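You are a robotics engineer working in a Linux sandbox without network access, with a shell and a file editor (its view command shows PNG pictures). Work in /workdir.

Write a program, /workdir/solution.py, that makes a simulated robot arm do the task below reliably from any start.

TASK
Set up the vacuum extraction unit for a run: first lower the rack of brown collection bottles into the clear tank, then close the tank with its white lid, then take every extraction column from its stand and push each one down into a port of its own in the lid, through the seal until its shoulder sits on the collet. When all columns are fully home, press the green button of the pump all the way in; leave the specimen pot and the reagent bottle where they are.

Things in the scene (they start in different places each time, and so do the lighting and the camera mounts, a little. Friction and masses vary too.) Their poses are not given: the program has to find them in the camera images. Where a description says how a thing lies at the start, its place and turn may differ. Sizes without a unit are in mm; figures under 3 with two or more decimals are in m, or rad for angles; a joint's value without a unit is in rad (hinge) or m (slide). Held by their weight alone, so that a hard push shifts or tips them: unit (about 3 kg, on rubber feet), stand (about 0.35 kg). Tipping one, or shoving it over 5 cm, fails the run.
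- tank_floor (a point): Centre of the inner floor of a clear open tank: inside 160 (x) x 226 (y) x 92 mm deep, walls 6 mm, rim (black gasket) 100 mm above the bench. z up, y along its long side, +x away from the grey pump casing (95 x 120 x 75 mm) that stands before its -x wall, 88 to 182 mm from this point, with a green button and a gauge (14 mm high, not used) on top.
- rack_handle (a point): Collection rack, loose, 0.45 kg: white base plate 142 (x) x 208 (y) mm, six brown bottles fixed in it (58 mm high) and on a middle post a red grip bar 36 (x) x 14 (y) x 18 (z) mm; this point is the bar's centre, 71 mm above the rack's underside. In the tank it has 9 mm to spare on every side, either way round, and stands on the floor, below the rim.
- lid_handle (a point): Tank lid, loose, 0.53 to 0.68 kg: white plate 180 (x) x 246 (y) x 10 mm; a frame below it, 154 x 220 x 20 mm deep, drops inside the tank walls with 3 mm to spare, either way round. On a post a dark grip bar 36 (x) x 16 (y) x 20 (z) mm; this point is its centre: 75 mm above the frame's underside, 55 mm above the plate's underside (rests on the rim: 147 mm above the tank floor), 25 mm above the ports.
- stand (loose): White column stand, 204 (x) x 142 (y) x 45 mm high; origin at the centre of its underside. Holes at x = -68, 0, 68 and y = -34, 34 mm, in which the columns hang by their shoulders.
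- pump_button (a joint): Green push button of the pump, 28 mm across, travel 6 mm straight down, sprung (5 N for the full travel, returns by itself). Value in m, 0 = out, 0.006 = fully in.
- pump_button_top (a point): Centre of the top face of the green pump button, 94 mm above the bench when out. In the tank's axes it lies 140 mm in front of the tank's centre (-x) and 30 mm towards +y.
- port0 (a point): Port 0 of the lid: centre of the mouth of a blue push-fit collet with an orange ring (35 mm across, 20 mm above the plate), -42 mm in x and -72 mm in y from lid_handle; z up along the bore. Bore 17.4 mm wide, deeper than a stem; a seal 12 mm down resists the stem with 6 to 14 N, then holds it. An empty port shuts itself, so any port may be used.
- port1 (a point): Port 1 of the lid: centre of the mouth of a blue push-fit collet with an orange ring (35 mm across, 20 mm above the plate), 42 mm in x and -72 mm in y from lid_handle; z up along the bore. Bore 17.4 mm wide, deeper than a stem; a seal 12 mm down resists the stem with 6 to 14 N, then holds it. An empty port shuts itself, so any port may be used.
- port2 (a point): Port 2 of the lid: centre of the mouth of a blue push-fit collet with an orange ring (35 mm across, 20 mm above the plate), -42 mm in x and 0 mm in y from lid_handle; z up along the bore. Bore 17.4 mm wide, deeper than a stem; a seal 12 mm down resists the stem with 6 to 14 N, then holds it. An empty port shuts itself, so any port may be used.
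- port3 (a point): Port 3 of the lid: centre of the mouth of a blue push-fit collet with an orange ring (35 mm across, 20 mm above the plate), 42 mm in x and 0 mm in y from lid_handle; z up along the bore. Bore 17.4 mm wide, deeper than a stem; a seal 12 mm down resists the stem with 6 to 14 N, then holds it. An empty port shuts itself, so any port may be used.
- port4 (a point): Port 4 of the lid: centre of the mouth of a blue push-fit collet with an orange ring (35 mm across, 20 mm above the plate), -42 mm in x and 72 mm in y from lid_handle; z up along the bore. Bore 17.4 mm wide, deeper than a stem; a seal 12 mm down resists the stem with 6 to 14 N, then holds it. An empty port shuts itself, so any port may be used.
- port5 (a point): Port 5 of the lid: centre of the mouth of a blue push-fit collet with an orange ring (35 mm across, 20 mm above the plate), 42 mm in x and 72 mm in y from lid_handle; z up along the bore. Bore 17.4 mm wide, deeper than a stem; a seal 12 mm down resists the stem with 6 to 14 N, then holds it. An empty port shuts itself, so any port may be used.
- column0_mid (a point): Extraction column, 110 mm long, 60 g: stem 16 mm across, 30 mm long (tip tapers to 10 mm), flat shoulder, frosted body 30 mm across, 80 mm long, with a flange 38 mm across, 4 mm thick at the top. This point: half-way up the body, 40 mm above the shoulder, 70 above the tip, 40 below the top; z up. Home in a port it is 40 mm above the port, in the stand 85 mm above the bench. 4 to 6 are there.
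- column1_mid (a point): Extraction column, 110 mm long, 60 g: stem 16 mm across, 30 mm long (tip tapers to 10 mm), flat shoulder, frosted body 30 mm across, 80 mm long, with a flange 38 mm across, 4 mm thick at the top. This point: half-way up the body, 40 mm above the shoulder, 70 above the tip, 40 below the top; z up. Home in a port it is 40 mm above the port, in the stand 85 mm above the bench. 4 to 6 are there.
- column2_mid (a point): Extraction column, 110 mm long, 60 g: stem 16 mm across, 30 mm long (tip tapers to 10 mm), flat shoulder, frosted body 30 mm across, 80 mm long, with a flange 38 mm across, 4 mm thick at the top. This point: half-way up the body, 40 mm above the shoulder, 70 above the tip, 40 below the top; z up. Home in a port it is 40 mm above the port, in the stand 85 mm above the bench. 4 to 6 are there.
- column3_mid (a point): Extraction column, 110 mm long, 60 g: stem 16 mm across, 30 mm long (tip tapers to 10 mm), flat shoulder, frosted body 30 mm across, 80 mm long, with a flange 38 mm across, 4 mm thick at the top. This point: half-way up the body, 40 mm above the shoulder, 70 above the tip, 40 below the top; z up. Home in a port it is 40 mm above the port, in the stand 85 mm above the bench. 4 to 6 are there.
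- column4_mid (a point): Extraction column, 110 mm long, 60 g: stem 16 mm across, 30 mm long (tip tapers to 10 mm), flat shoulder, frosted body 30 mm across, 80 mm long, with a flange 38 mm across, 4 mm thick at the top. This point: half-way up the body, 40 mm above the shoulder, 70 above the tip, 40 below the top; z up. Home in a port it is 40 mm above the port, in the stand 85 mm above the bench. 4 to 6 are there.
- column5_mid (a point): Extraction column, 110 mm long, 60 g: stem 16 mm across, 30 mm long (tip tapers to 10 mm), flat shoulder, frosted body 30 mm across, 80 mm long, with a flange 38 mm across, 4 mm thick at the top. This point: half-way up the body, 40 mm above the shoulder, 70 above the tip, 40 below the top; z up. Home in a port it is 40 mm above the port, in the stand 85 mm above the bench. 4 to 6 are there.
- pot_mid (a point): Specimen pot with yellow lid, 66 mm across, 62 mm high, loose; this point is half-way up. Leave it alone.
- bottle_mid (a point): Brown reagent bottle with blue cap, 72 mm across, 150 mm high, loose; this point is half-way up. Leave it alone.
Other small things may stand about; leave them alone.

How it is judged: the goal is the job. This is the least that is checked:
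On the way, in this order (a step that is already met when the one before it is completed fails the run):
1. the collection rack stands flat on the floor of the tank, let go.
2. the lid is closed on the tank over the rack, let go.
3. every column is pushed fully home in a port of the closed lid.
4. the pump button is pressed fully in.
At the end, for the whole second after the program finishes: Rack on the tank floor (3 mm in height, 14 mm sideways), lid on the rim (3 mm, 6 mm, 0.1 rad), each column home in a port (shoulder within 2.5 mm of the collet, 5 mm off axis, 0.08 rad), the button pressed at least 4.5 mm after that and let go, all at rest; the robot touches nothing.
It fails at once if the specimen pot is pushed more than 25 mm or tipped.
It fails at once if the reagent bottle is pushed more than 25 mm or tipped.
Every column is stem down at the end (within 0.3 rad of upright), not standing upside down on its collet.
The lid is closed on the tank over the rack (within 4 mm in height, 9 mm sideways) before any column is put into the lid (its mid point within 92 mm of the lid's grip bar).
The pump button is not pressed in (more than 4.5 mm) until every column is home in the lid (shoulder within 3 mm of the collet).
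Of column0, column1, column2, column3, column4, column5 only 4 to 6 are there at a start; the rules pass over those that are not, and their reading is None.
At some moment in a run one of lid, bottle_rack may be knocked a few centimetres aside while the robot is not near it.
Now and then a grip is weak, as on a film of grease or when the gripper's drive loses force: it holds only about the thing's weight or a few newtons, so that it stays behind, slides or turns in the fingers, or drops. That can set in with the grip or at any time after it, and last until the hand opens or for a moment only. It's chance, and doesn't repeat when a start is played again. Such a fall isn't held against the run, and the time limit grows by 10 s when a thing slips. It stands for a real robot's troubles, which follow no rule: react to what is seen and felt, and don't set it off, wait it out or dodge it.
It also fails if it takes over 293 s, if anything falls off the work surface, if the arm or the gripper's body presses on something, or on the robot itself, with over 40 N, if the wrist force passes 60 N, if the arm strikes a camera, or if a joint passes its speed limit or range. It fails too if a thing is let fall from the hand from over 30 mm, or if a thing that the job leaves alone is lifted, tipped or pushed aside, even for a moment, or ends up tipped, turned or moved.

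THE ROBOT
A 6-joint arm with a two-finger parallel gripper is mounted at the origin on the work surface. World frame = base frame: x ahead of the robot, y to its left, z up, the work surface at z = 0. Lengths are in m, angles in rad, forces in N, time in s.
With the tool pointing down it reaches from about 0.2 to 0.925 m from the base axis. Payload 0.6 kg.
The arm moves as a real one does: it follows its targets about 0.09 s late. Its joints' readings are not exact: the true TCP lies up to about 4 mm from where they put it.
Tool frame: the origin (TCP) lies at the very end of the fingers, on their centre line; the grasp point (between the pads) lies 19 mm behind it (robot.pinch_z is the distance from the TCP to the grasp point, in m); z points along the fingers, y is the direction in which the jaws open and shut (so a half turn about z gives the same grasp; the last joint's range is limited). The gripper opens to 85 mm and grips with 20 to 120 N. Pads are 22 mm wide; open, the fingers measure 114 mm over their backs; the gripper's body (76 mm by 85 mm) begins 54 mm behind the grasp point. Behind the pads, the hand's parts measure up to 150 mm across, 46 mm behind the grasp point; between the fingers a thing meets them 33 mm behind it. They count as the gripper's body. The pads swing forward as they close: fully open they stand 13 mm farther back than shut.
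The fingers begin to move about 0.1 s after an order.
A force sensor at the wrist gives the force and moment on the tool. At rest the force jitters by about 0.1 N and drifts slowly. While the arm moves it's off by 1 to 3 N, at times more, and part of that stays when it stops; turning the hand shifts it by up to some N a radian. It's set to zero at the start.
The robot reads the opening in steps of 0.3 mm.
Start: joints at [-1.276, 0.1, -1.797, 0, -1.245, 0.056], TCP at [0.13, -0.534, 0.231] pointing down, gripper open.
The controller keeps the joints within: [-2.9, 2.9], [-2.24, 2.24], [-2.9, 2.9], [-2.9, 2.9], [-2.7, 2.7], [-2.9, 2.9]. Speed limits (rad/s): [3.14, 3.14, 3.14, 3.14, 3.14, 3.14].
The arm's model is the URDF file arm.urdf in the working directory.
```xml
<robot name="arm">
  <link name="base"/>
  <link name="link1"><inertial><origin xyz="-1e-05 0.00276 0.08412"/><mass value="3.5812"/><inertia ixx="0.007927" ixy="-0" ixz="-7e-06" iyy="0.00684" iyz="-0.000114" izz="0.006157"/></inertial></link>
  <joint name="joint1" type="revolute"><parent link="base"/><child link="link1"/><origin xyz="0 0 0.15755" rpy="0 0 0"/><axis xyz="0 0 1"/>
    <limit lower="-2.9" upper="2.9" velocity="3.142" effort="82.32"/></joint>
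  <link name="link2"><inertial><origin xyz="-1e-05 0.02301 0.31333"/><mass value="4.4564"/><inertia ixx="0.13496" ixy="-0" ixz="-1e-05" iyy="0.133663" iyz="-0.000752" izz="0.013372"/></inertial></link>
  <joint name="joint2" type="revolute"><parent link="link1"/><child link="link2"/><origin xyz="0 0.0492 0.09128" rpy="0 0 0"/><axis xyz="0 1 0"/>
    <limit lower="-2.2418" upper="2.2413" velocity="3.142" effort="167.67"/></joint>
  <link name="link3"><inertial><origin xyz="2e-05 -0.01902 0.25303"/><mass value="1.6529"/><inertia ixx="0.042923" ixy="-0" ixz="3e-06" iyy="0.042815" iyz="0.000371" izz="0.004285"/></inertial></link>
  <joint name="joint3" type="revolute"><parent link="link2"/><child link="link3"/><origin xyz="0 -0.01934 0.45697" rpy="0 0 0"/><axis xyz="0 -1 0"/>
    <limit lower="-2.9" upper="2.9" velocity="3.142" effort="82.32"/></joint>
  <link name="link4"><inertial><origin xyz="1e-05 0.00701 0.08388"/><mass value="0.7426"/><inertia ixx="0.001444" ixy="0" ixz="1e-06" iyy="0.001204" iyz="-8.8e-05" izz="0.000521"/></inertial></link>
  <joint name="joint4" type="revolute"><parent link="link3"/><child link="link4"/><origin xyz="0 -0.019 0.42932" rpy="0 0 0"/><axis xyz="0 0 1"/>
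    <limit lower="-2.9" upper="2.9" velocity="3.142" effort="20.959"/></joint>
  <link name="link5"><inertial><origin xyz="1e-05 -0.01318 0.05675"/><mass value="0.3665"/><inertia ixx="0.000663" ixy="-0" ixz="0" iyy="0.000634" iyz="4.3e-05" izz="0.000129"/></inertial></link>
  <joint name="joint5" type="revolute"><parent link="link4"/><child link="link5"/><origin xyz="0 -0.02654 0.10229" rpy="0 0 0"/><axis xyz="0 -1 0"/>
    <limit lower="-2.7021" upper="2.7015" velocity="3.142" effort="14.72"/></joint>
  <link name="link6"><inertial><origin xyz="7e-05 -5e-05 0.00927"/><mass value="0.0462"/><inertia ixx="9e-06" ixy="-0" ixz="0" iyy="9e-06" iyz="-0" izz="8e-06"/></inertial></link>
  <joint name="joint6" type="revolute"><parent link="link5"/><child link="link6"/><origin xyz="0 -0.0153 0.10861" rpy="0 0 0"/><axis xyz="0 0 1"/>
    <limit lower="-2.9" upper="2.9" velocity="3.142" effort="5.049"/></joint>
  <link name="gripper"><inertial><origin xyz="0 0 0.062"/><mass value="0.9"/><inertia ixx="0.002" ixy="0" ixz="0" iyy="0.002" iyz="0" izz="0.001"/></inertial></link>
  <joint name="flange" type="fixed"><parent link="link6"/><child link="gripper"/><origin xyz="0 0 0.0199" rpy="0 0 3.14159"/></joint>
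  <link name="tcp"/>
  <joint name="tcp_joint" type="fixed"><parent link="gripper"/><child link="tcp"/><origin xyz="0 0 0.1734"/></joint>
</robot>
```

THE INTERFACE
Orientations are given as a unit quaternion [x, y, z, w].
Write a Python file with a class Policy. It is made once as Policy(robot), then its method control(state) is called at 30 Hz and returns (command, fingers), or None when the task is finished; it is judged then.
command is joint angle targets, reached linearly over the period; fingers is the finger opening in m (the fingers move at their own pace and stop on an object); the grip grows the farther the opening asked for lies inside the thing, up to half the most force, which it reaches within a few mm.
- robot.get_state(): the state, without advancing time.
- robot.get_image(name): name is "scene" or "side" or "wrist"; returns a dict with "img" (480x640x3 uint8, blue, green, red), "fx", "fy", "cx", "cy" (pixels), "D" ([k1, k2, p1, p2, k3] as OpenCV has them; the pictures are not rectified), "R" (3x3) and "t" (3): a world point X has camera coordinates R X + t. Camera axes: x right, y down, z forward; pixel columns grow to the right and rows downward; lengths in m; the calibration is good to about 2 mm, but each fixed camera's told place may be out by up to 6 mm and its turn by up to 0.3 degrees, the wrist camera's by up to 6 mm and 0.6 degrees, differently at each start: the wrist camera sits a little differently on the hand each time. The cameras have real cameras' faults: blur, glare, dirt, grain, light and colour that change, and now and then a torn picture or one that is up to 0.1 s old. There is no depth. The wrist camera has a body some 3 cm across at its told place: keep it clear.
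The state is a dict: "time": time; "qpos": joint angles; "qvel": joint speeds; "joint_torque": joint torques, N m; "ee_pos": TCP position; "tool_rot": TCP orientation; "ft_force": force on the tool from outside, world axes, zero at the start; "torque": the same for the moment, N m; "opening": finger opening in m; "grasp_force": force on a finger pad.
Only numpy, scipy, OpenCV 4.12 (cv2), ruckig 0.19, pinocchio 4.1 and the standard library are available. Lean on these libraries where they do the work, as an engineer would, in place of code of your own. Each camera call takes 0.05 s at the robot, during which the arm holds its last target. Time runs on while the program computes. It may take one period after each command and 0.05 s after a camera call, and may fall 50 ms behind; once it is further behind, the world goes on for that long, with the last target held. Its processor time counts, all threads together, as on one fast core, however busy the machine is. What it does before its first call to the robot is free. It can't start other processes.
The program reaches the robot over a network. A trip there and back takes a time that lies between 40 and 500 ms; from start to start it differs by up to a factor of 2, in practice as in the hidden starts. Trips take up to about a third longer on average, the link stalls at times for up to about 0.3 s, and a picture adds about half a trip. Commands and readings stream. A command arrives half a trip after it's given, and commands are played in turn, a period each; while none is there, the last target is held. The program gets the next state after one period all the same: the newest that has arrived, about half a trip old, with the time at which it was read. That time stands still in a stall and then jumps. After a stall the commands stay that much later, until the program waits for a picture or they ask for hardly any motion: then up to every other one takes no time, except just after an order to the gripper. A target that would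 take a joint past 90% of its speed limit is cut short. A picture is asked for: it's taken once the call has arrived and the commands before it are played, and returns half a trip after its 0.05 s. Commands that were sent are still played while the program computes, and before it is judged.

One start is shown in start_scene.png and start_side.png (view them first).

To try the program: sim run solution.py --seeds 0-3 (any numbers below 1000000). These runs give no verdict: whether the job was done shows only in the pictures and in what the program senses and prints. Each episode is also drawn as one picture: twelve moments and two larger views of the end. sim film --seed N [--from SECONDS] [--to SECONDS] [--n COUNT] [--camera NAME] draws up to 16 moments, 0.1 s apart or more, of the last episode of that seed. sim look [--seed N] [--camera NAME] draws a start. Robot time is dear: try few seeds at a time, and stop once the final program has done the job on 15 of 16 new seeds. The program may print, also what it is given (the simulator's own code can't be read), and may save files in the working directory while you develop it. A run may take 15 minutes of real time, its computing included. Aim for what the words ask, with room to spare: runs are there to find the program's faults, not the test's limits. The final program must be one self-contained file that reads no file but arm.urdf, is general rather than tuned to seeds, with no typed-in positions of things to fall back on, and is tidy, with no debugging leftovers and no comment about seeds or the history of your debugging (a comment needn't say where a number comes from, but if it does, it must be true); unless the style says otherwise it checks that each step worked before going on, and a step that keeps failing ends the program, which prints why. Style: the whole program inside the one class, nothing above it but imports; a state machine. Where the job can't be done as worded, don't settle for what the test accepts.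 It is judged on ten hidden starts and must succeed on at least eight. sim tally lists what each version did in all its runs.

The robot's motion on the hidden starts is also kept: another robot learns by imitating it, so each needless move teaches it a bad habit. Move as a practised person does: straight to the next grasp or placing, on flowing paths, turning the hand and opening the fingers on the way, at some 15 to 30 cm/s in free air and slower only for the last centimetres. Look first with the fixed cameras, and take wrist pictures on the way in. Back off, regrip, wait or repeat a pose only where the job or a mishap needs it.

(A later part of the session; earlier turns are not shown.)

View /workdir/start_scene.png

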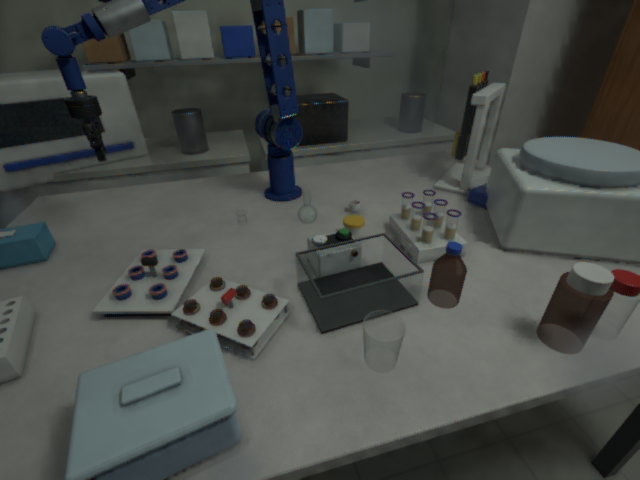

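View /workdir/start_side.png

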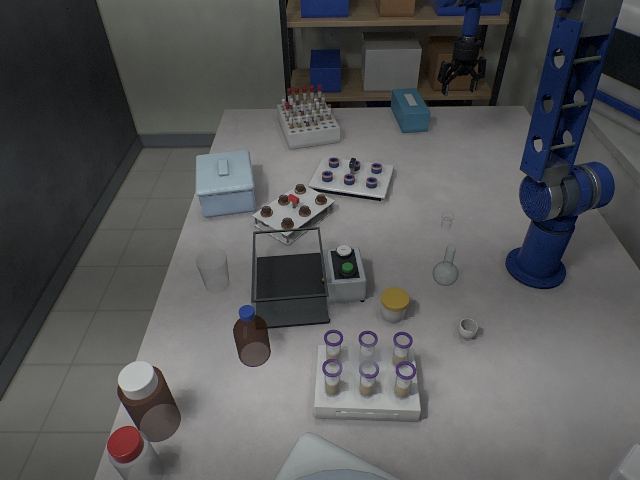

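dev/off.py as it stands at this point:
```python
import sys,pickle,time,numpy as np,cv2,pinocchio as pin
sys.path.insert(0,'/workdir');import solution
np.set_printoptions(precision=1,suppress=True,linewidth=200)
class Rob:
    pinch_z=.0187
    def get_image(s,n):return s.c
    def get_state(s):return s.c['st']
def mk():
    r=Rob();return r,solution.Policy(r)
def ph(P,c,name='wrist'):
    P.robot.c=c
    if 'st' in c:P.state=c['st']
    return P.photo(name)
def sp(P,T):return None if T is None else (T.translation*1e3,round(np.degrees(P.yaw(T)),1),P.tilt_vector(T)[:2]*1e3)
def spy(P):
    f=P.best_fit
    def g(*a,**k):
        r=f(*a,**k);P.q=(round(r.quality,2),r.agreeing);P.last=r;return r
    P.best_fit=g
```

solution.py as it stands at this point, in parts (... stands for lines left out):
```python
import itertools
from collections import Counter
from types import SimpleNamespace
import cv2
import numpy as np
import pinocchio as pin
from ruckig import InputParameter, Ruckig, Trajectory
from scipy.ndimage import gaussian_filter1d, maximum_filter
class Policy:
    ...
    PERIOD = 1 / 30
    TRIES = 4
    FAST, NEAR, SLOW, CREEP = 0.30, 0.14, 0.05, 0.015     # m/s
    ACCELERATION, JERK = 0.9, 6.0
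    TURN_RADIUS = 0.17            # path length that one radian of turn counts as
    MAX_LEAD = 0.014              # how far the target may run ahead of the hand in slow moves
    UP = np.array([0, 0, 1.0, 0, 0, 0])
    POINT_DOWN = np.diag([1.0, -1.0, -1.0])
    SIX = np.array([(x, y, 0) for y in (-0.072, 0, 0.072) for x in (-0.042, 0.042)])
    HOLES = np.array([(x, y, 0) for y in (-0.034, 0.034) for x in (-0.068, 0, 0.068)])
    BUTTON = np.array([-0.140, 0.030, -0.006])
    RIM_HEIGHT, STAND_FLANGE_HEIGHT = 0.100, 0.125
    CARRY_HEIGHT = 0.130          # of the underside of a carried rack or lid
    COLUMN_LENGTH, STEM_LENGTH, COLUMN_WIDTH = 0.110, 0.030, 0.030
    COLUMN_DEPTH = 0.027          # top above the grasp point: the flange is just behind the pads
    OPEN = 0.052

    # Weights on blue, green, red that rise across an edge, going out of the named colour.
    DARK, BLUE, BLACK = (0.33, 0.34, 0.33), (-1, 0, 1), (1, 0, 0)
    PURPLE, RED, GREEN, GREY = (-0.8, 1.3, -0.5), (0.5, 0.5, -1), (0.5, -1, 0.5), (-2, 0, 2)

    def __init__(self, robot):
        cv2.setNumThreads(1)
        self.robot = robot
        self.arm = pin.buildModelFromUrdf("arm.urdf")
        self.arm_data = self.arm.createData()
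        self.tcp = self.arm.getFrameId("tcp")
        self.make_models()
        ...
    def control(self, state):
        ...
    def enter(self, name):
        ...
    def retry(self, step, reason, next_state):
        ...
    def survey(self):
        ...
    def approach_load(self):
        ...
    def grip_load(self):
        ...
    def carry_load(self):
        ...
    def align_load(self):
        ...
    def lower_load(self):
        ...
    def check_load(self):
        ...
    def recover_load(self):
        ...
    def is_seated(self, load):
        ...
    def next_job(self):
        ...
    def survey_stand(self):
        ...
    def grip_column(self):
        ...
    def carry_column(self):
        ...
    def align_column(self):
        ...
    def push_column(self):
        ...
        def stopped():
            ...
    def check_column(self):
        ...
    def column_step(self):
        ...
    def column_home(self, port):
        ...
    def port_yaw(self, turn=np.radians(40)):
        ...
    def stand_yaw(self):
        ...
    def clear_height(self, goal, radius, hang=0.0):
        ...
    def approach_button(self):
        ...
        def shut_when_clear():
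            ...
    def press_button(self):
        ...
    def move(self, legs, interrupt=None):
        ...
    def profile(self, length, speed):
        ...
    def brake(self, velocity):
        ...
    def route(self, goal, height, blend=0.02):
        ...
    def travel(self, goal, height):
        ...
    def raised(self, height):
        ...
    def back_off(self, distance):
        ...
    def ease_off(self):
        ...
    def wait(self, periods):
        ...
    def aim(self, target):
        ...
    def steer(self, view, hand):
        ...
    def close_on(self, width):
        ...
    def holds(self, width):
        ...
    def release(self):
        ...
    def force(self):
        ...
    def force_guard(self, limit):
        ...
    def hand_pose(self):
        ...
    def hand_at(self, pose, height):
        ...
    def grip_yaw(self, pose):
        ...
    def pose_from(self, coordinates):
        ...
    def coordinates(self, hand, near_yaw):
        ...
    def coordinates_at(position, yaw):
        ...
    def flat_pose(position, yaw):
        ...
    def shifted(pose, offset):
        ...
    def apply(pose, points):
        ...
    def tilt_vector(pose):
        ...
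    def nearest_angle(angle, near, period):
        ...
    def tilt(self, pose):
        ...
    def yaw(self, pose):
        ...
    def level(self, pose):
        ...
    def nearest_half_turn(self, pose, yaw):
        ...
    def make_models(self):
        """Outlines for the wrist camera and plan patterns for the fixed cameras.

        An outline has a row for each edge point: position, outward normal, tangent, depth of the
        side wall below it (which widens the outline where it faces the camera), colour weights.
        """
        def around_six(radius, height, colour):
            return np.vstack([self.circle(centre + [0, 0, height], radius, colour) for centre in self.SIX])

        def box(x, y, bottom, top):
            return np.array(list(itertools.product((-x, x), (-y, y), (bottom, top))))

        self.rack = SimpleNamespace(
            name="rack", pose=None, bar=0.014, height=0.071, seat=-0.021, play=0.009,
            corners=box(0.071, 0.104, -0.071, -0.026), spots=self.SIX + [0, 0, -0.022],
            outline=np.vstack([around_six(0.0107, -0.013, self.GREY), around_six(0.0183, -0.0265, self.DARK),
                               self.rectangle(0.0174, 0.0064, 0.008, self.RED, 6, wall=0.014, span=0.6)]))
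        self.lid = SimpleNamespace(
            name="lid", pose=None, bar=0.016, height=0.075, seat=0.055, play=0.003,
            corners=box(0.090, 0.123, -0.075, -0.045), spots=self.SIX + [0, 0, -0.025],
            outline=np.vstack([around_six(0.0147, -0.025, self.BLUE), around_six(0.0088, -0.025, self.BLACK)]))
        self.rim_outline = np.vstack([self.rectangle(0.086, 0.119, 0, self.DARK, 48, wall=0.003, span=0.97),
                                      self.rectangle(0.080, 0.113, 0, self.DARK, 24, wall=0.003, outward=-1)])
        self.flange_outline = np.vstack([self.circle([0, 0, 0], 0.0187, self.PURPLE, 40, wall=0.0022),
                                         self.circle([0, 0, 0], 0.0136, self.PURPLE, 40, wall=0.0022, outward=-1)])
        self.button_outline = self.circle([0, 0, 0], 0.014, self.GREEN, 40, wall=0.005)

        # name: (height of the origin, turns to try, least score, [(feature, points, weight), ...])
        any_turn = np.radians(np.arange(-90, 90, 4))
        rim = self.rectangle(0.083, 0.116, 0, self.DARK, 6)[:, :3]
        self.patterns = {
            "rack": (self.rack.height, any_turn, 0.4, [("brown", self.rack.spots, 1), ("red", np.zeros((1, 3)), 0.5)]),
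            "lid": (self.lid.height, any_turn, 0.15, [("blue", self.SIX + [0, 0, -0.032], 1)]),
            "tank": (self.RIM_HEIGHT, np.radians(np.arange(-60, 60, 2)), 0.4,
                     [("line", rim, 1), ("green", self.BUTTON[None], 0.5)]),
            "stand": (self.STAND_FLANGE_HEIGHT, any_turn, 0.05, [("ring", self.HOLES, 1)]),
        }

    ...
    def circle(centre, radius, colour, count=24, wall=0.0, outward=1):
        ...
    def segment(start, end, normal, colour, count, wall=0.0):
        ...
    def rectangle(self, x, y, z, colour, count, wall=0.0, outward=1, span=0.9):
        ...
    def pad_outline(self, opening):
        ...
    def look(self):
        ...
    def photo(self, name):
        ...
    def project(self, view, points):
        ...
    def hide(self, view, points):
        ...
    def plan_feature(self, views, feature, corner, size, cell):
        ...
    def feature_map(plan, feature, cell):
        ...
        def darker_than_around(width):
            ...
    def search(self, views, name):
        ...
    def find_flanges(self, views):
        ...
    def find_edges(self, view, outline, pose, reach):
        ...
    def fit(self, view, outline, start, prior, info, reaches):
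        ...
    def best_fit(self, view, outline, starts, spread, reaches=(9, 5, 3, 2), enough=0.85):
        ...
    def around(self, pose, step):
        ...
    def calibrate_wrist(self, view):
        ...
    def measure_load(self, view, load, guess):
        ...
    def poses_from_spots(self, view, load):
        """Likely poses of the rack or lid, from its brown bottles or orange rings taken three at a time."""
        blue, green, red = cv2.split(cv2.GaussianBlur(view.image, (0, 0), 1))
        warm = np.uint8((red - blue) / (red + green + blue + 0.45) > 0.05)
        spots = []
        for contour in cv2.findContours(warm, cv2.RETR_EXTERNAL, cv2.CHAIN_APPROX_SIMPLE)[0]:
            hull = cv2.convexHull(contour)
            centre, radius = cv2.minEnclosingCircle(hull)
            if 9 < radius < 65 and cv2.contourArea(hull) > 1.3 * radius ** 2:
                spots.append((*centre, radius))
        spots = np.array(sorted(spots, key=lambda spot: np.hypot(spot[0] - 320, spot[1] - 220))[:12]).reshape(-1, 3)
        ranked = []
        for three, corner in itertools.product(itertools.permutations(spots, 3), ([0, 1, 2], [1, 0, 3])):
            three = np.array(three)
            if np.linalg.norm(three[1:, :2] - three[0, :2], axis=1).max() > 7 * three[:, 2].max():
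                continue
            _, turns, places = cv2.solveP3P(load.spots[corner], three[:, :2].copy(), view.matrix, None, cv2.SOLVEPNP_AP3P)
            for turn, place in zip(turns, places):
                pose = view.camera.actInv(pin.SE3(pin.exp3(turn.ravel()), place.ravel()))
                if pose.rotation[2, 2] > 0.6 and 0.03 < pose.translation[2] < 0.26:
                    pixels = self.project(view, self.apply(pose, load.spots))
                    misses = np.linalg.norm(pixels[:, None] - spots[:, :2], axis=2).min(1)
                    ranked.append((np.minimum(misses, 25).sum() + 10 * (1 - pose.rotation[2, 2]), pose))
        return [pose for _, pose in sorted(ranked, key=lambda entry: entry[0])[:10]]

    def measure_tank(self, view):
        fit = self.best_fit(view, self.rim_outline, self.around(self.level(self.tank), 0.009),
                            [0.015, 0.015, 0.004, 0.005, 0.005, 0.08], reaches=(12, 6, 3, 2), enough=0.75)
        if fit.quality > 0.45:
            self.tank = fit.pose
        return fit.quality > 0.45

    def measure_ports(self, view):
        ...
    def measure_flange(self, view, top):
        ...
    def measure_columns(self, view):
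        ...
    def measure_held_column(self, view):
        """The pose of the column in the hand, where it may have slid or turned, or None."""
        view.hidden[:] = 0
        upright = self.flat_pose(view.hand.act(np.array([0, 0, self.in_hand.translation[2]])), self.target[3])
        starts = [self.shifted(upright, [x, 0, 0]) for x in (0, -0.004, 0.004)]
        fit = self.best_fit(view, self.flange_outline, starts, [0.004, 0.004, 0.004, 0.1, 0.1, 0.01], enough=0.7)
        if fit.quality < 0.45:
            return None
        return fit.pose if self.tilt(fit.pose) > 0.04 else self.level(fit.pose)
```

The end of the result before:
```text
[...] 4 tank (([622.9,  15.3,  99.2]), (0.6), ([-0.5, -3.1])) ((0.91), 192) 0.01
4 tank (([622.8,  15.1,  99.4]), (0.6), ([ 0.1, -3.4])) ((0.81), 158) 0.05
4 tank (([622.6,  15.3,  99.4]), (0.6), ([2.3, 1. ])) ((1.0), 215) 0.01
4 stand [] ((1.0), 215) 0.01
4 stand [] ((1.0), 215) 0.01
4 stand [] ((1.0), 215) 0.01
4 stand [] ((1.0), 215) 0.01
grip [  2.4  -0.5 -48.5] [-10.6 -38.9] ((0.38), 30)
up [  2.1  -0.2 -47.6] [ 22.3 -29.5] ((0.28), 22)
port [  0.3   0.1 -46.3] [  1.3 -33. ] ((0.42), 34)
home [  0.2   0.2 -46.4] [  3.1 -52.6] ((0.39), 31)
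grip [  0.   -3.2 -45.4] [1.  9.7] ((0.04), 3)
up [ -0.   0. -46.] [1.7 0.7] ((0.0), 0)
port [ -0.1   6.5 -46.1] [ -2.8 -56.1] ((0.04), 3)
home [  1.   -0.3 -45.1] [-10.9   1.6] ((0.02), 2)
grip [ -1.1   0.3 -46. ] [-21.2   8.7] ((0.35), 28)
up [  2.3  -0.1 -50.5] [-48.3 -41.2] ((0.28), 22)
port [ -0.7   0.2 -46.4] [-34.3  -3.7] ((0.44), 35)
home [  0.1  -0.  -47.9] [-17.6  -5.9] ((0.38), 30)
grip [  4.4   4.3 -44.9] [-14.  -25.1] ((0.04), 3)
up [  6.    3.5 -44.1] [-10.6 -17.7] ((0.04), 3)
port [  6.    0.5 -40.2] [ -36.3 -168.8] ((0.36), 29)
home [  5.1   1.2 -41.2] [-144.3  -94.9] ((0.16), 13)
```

```bash
cd /workdir; cat > dev/t2.py <<'E'
from off import *
r,P=mk();spy(P);d=pickle.load(open(f'data/col_0.pkl','rb'))['pics'];P.calibrate_wrist(ph(P,d[2]));out=[]
for i in(6,8,22,29):
    v=ph(P,d[i]);z={6:-.0467,8:-.0467,22:-.0497,29:-.0307}[i];T=P.flat_pose(v.hand.act(np.array([0,0,z])),0)
    im=cv2.resize(np.uint8(np.clip(v.image,0,1.3)**.6*210),None,fx=4,fy=4,interpolation=cv2.INTER_CUBIC)
    M=np.vstack([P.flange_outline,P.circle([0,0,-.08],.015,P.DARK),P.circle([0,0,-.11],.005,P.DARK,8)])
    for u in P.project(v,P.apply(T,M[:,:3])):cv2.circle(im,tuple(np.rint(u*4+1.5).astype(int)),1,(0,255,0),-1)
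    out.append(im[900:1750,1100:1600])
o2=[]
for s,i in((4,3),(4,5),(1,4)):
    d=pickle.load(open(f'data/views_{s}.pkl','rb'))['pics'];r,P=mk();v=ph(P,d[i]);b,g,rr=cv2.split(cv2.GaussianBlur(v.image,(0,0),1));o2.append(cv2.cvtColor(np.uint8(np.clip((rr-b)/(rr+g+b+.45)*1500+60,0,255)),cv2.COLOR_GRAY2BGR))
cv2.imwrite('pics/a.png',np.vstack([np.hstack(out)[:,:1920],np.hstack(o2)]))
E
python3 dev/t2.py
```

View /workdir/pics/a.png

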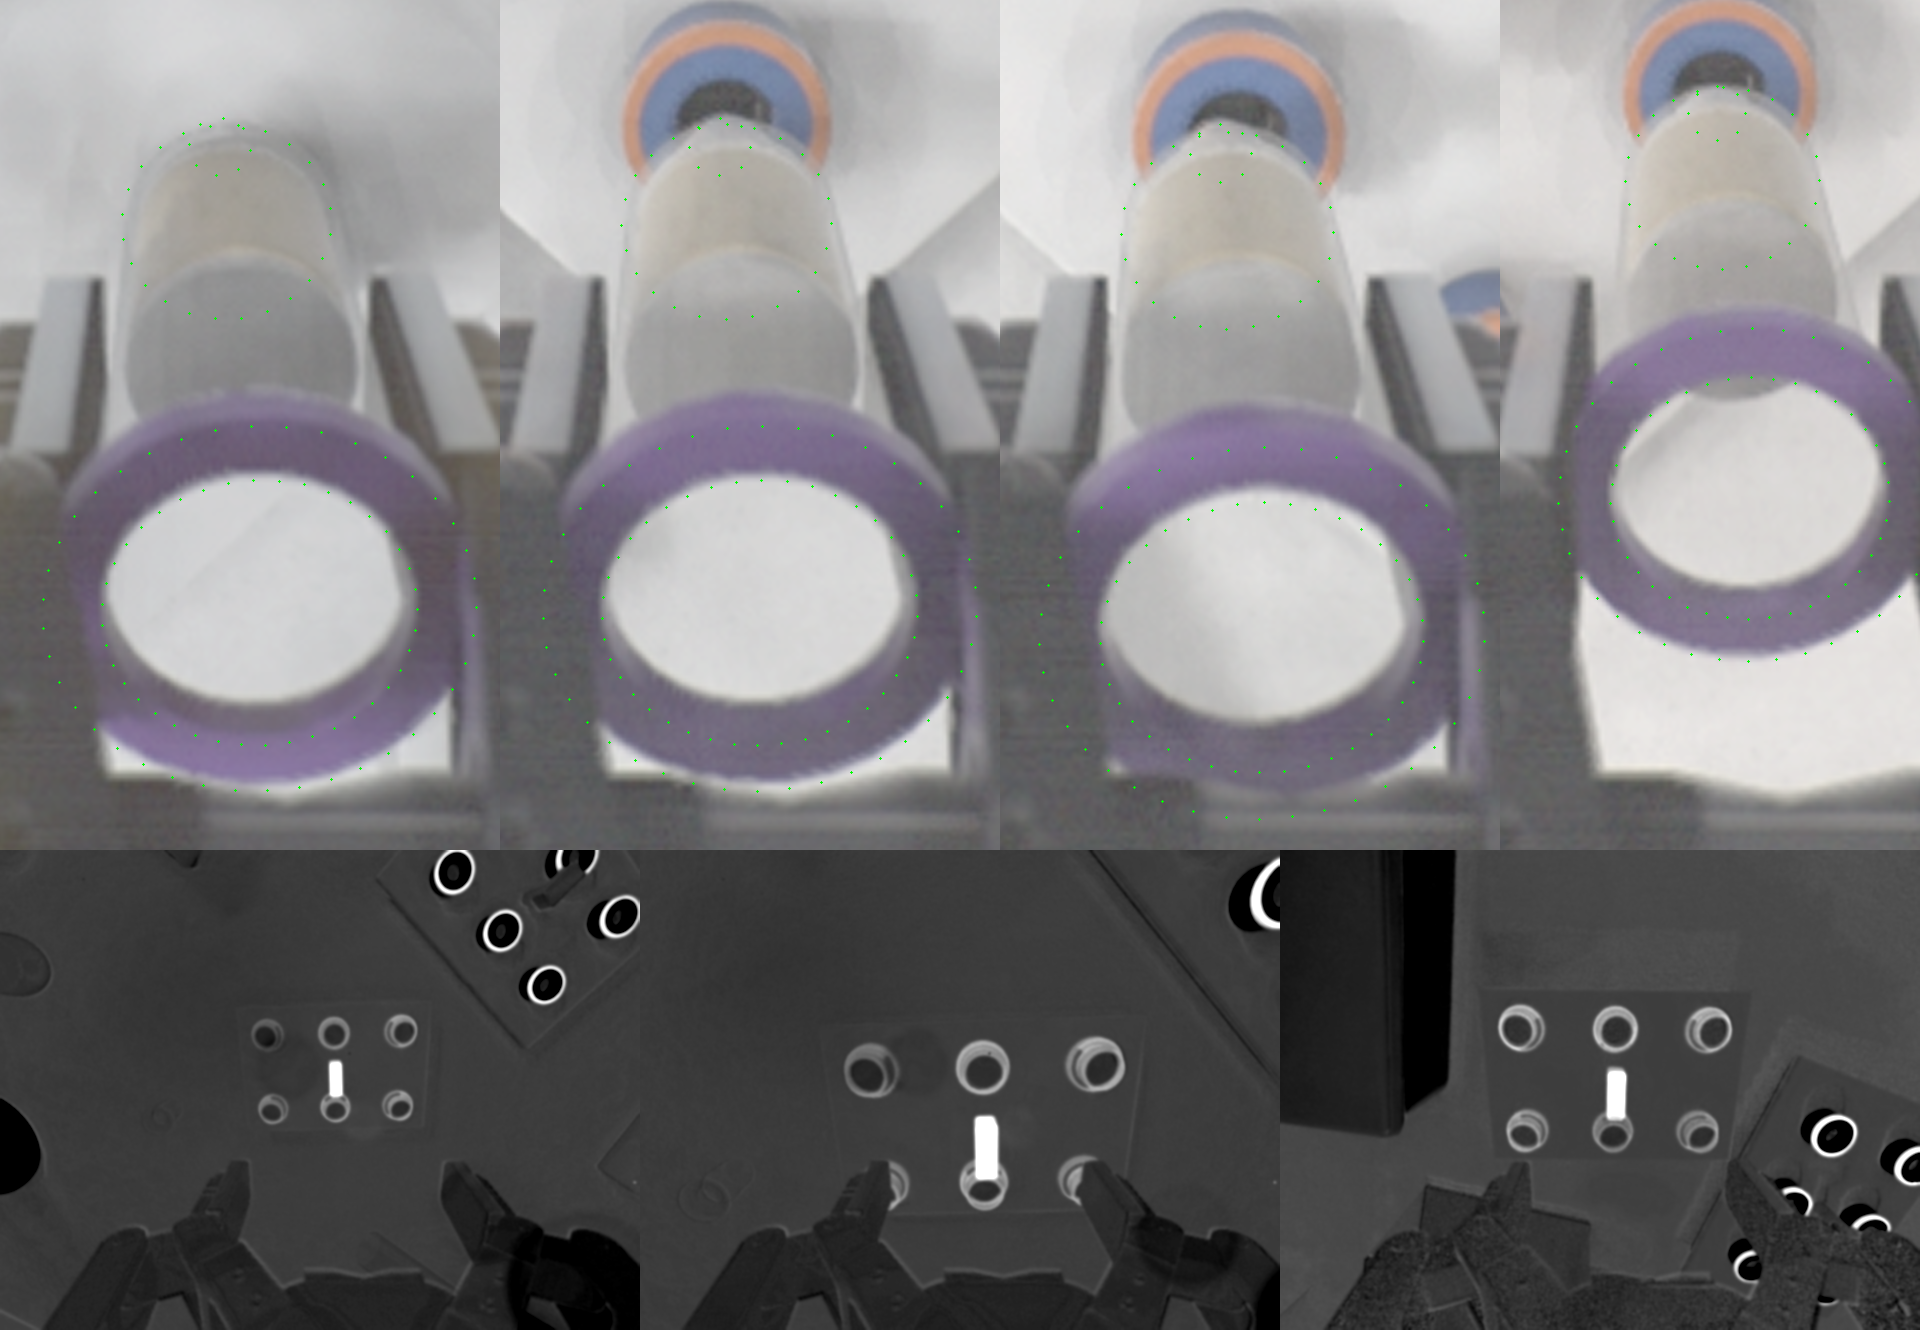

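```bash
cd /workdir; python3 - <<'E'
s=open('solution.py').read()
def rep(a,b):
    global s
    assert s.count(a)==1,a
    s=s.replace(a,b)
rep('''        self.button_outline =''','''        # Between the fingers the flange lies in shade and its sides are hidden; x points to the camera.
        outer = self.circle([0, 0, 0], 0.019, self.SHADED, 60, wall=0.004)
        shoulder = self.circle([0, 0, -0.080], 0.015, self.WHITE, 60)
        packing = self.circle([0, 0, -0.076], 0.0132, self.TAN, 60)
        self.held_outline = np.vstack([self.circle([0, 0, 0], 0.0135, self.SHADED, 40, wall=0.004, outward=-1),
                                       outer[abs(outer[:, 3]) > 0.78], shoulder[shoulder[:, 3] > 0.7],
                                       packing[packing[:, 3] > 0.5]])
        self.button_outline =''')
rep('''(-2, 0, 2)
''','''(-2, 0, 2)
    SHADED, WHITE, TAN = (-0.1, 1.0, 0.1), (0, -0.5, -0.5), (3, 0, -3)
''')
rep('''fit = self.best_fit(view, self.flange_outline, starts, [0.004, 0.004, 0.004, 0.1''','''fit = self.best_fit(view, self.held_outline, starts, [0.004, 0.004, 0.004, 0.1''')
rep('''        warm = np.uint8((red - blue) / (red + green + blue + 0.45) > 0.05)
        spots = []
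        for contour in cv2.findContours(warm, cv2.RETR_EXTERNAL, cv2.CHAIN_APPROX_SIMPLE)[0]:
            hull = cv2.convexHull(contour)
            centre, radius = cv2.minEnclosingCircle(hull)
            if 9 < radius < 65 and cv2.contourArea(hull) > 1.3 * radius ** 2:
                spots.append((*centre, radius))
''','''        warmth = (red - blue) / (red + green + blue + 0.45)
        spots = []
        for level in (0.012, 0.025, 0.05, 0.1):
            for contour in cv2.findContours(np.uint8(warmth > level), cv2.RETR_EXTERNAL, cv2.CHAIN_APPROX_SIMPLE)[0]:
                centre, radius = cv2.minEnclosingCircle(contour)
                if (9 < radius < 65 and cv2.contourArea(cv2.convexHull(contour)) > 1.9 * radius ** 2
                        and all(np.hypot(centre[0] - x, centre[1] - y) > size for x, y, size in spots)):
                    spots.append((*centre, radius))
''')
rep('''        fit = self.best_fit(view, self.rim_outline, self.around(self.level(self.tank), 0.009),
                            [0.015, 0.015, 0.004, 0.005, 0.005, 0.08], reaches=(12, 6, 3, 2), enough=0.75)
''','''        spread, guess = [0.015, 0.015, 0.004, 0.005, 0.005, 0.08], self.level(self.tank)
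        for step, reaches in ((0.009, (12, 6, 3, 2)), (0.002, (5, 3, 2))):
            fit = self.best_fit(view, self.rim_outline, self.around(guess, step), spread, reaches, enough=0.8)
            guess = self.flat_pose([*fit.pose.translation[:2], guess.translation[2]], self.yaw(fit.pose))
''')
open('solution.py','w').write(s)
E
cat >> dev/t1.py <<'E'
        pts,ed,ac,f,vis=P.find_edges(v,P.held_outline,P.last.pose,3);e=((P.project(v,P.apply(P.last.pose,pts))-ed)*ac).sum(1)
        if c['tag']=='port':print(np.where(f,e,9))
E
python3 dev/t1.py | sed 's/array//g;s/np.float64//g' | tail -n +17 | grep -v -E "lid|stand"
```

```text
0 rack ((([ 385.4, -345.9,   69.9]), (66.6), ([-8.7, -4.5])), ((0.94), 292), 0.01, (([ 385.4, -346. ,   69.9]), (66.6), ([-8.6, -4.6]))) ((0.94), 292) 0.07
0 rack ((([ 385.1, -346.1,   69.7]), (66.5), ([-6.8, -4.1])), ((0.87), 247), 0.01, (([ 385.1, -346.1,   69.7]), (66.5), ([-6.8, -4. ]))) ((0.87), 247) 0.04
0 rack ((([ 384.9, -346.1,   69.7]), (66.5), ([-12. ,  -6.1])), ((0.78), 177), 0.01, (([ 384.9, -346.1,   69.7]), (66.5), ([-12. ,  -5.9]))) ((0.78), 178) 0.07
0 rack ((([ 385.2, -345.7,   70. ]), (66.5), ([-1.8,  5.3])), ((0.85), 264), 0.01, (([ 385.2, -345.7,   70. ]), (66.5), ([-1.2,  5.2]))) ((0.85), 264) 0.05
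0 tank (([652.8, -51.1,  99.1]), (-4.3), ([ 0.1, -0.8])) ((0.84), 205) 0.01
0 tank (([652.8, -51.3,  99.2]), (-4.4), ([ 0.4, -2.1])) ((0.84), 180) 0.01
0 tank (([652.7, -51.4,  99.3]), (-4.4), ([ 0.1, -2.5])) ((0.76), 149) 0.07
0 tank (([652.9, -51.5,  99.1]), (-4.3), ([ 3.6, -0.6])) ((0.99), 207) 0.01
1 rack ((([ 630. , -319.1,   69.2]), (-71.0), ([-1.9, -9.8])), ((0.96), 298), 0.01, (([ 630. , -319.1,   69.2]), (-71.0), ([-1.7, -9.8]))) ((0.96), 298) 0.06
1 rack ((([ 629.2, -319.9,   69.5]), (-71.1), ([ 7. , -6.1])), ((0.84), 243), 0.01, (([ 629.2, -319.9,   69.5]), (-71.1), ([ 6.9, -6.4]))) ((0.84), 244) 0.05
1 rack ((([ 628.8, -320.2,   69.4]), (-71.1), ([  7.4, -10.7])), ((0.79), 186), 0.08, (([ 628.8, -320.2,   69.4]), (-71.1), ([  7.4, -10.7]))) ((0.79), 186) 0.14
1 rack ((([ 628.8, -319.6,   69.1]), (-71.0), ([-1.6,  3.3])), ((0.86), 267), 0.01, (([ 628.8, -319.6,   69.1]), (-71.0), ([-1.9,  2.8]))) ((0.86), 267) 0.05
1 tank (([665.8, -31.6,  98.2]), (4.2), ([ 1.4, -2.3])) ((0.92), 229) 0.01
1 tank (([665.7, -32. ,  98.6]), (4.2), ([-0.1, -2.4])) ((0.91), 196) 0.02
1 tank (([665.6, -32.3,  98.7]), (4.1), ([ 0.5, -1. ])) ((0.75), 150) 0.07
1 tank (([666.2, -32.4,  98.4]), (4.1), ([ 2.1, -0.8])) ((0.88), 190) 0.02
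4 rack ((([ 381. , -294.7,   69.6]), (39.9), ([-7.3, -0.5])), ((0.91), 284), 0.01, (([ 381. , -294.7,   69.6]), (39.9), ([-7.4, -0.2]))) ((0.91), 284) 0.05
4 rack ((([ 380.5, -295.1,   69.7]), (39.9), ([-2.5,  1. ])), ((0.82), 221), 0.03, (([ 380.5, -295.1,   69.7]), (39.9), ([-2.5,  1.2]))) ((0.81), 220) 0.05
4 rack ((([ 380.1, -295. ,   70.1]), (39.9), ([-8.5, -0.8])), ((0.75), 175), 0.04, (([ 380.1, -295. ,   70.1]), (39.9), ([-8.3, -1.3]))) ((0.75), 174) 0.07
4 rack ((([ 380.4, -294.9,   69.9]), (39.9), ([-1.7,  9.3])), ((0.82), 255), 0.02, None) ((0.1), 31) 0.07
4 tank (([622.9,  15.4,  99.2]), (0.6), ([ 0.2, -1.2])) ((0.91), 220) 0.01
4 tank (([622.9,  15.3,  99.2]), (0.6), ([-0.4, -3.1])) ((0.91), 192) 0.01
4 tank (([622.8,  15.1,  99.4]), (0.6), ([ 0.2, -3.4])) ((0.81), 158) 0.07
4 tank (([622.6,  15.3,  99.4]), (0.6), ([2.3, 1. ])) ((1.0), 215) 0.01
grip [ -0.7  -0.  -45. ] [ 4.6 -8. ] ((0.76), 77)
up [ -0.9   0.  -44.8] [ -2.9 -12.6] ((0.81), 82)
port [ -0.5  -0.  -45.2] [ -7.1 -13.8] ((0.85), 86)
[ 0.1  0.3  0.2  0.   0.   0.1  0.1  0.1  0.1 -0.3 -0.2  1.3  0.   0.1  0.1  0.2  0.1  0.3  0.2  0.2  0.   0.4  0.1 -0.   0.   0.   0.2 -0.1 -0.1 -0.7 -2.4  9.  -3.2 -2.3 -0.   0.4  0.4  0.5  0.5
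  0.2  0.4 -0.2  0.1  0.1  0.2  0.5 -0.7 -0.   0.   1.   1.   1.1  0.6  0.6  0.1 -0.   0.1 -0.1 -0.  -0.3  9.   0.1 -0.   0.4  1.   0.5 -1.2 -1.6 -1.1 -0.5 -0.2 -0.1  2.4  2.7  9.   3.1  9.   9.
  0.   0.3 -0.4  0.3  0.6 -0.4  0.5  0.7  0.7 -1.9 -1.3 -1.2  0.9  1.   9.   2.   1.3 -1.  -0.6 -1.1 -0.1  0.3 -0.4]
home [ -0.2  -0.1 -46. ] [-6.   7.9] ((0.75), 76)
grip [ -1.7   1.3 -42.5] [12.4 21.8] ((0.2), 20)
up [ -0.1   0.3 -45.4] [-126.6  -54.9] ((0.1), 10)
port [  2.7   1.3 -43.6] [-81.9  16.9] ((0.23), 23)
[ 9.   9.   9.   9.   9.   9.  -1.2  9.   9.   9.   9.   9.   9.  -3.2 -0.   0.7 -1.2  0.5  9.   9.  -1.2  9.  -1.   9.   2.2  9.   3.  -1.5  1.9  0.   9.   9.   9.   9.   9.   9.   9.   9.  -2.8
  9.   9.   9.   9.   9.   9.   9.   9.   3.   9.  -2.8  0.7  9.   9.   2.4 -0.9  0.9  9.   9.   9.   9.   9.   9.   0.6 -0.9  9.   9.   9.   9.   9.   9.   9.   9.   9.   9.   1.2 -0.4 -1.7 -2.7
  9.   9.   9.   2.3  1.1  0.5 -0.2 -0.5 -0.7 -0.5 -0.2  0.3  1.4  2.3 -0.1 -1.4 -2.8  9.   9.   9.   9.   9.   9. ]
home [  3.    0.4 -46.9] [-10.1  37.9] ((0.31), 31)
grip [ -0.1  -0.1 -47.9] [ 0.1 -5.6] ((0.71), 72)
up [ -0.3   0.1 -47.6] [-2.3 -6.6] ((0.69), 70)
port [  0.1   0.  -48.1] [ -0.6 -10.2] ((0.68), 69)
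[ 0.4  0.1  0.  -0.2 -0.1 -0.1  0.1  0.1  0.   0.5 -0.1  1.9  9.   0.3  0.2  0.1  0.4  0.2  0.1  0.2  0.2 -0.3 -0.1 -0.2 -0.2  0.  -0.  -0.  -0.3 -1.8  1.3  0.2  0.4  0.4 -1.2  0.5  0.6  0.3  0.2
  0.2  0.6 -0.3 -0.1 -0.1  0.7  0.5  0.2  9.   9.   9.   9.   9.   9.   9.  -2.1 -2.9  2.4  2.1  1.6  0.8  9.   0.2 -0.6  0.6  0.8  0.9 -1.3 -2.1 -2.  -1.1 -0.   0.6  1.5  1.9  2.9  3.   2.8  2.6
  2.7 -0.  -0.6  0.2  0.4 -0.1  0.5 -0.   9.   9.  -2.5  0.   0.4 -0.7  9.  -0.3  9.  -1.6  9.   0.1  0.  -0.1 -0.3]
home [  0.2   0.1 -48.8] [18.6  5.5] ((0.66), 67)
grip [  6.6  -1.8 -46. ] [ 26.1 -13. ] ((0.32), 32)
up [  6.3  -0.9 -43.8] [24.5 -7.7] ((0.36), 36)
port [  3.1  -0.2 -37.2] [ 9.1 -0. ] ((0.55), 56)
[-3.2  9.  -1.7  2.3  1.9  1.4  0.9  0.5 -0.6 -1.  -0.8 -1.1  9.   9.   9.   9.   9.   9.   9.   9.   9.   9.   9.   9.   9.   9.   9.   9.   9.   9.   9.  -2.6 -2.8 -1.8 -0.6  0.1  1.   1.5  1.9
 -0.8  0.4  0.1  0.4 -0.5 -0.1 -0.1 -0.3  9.   9.   9.   9.   9.   9.   9.   9.   9.   9.   9.   9.   9.   0.8 -0.5  0.1  0.   0.5  0.3  0.1 -0.2 -0.1  0.1  0.5  1.8  2.8  0.5  0.8  0.6  0.4  0.4
  0.1  0.3  0.4 -0.9 -0.4 -0.5 -0.  -0.2 -1.   9.  -1.6 -0.4  9.   9.   9.   9.   0.  -0.4 -0.8 -0.5 -0.2 -0.1 -0.2]
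home [  0.4  -0.2 -31.6] [-43.  -18.2] ((0.69), 70)
```

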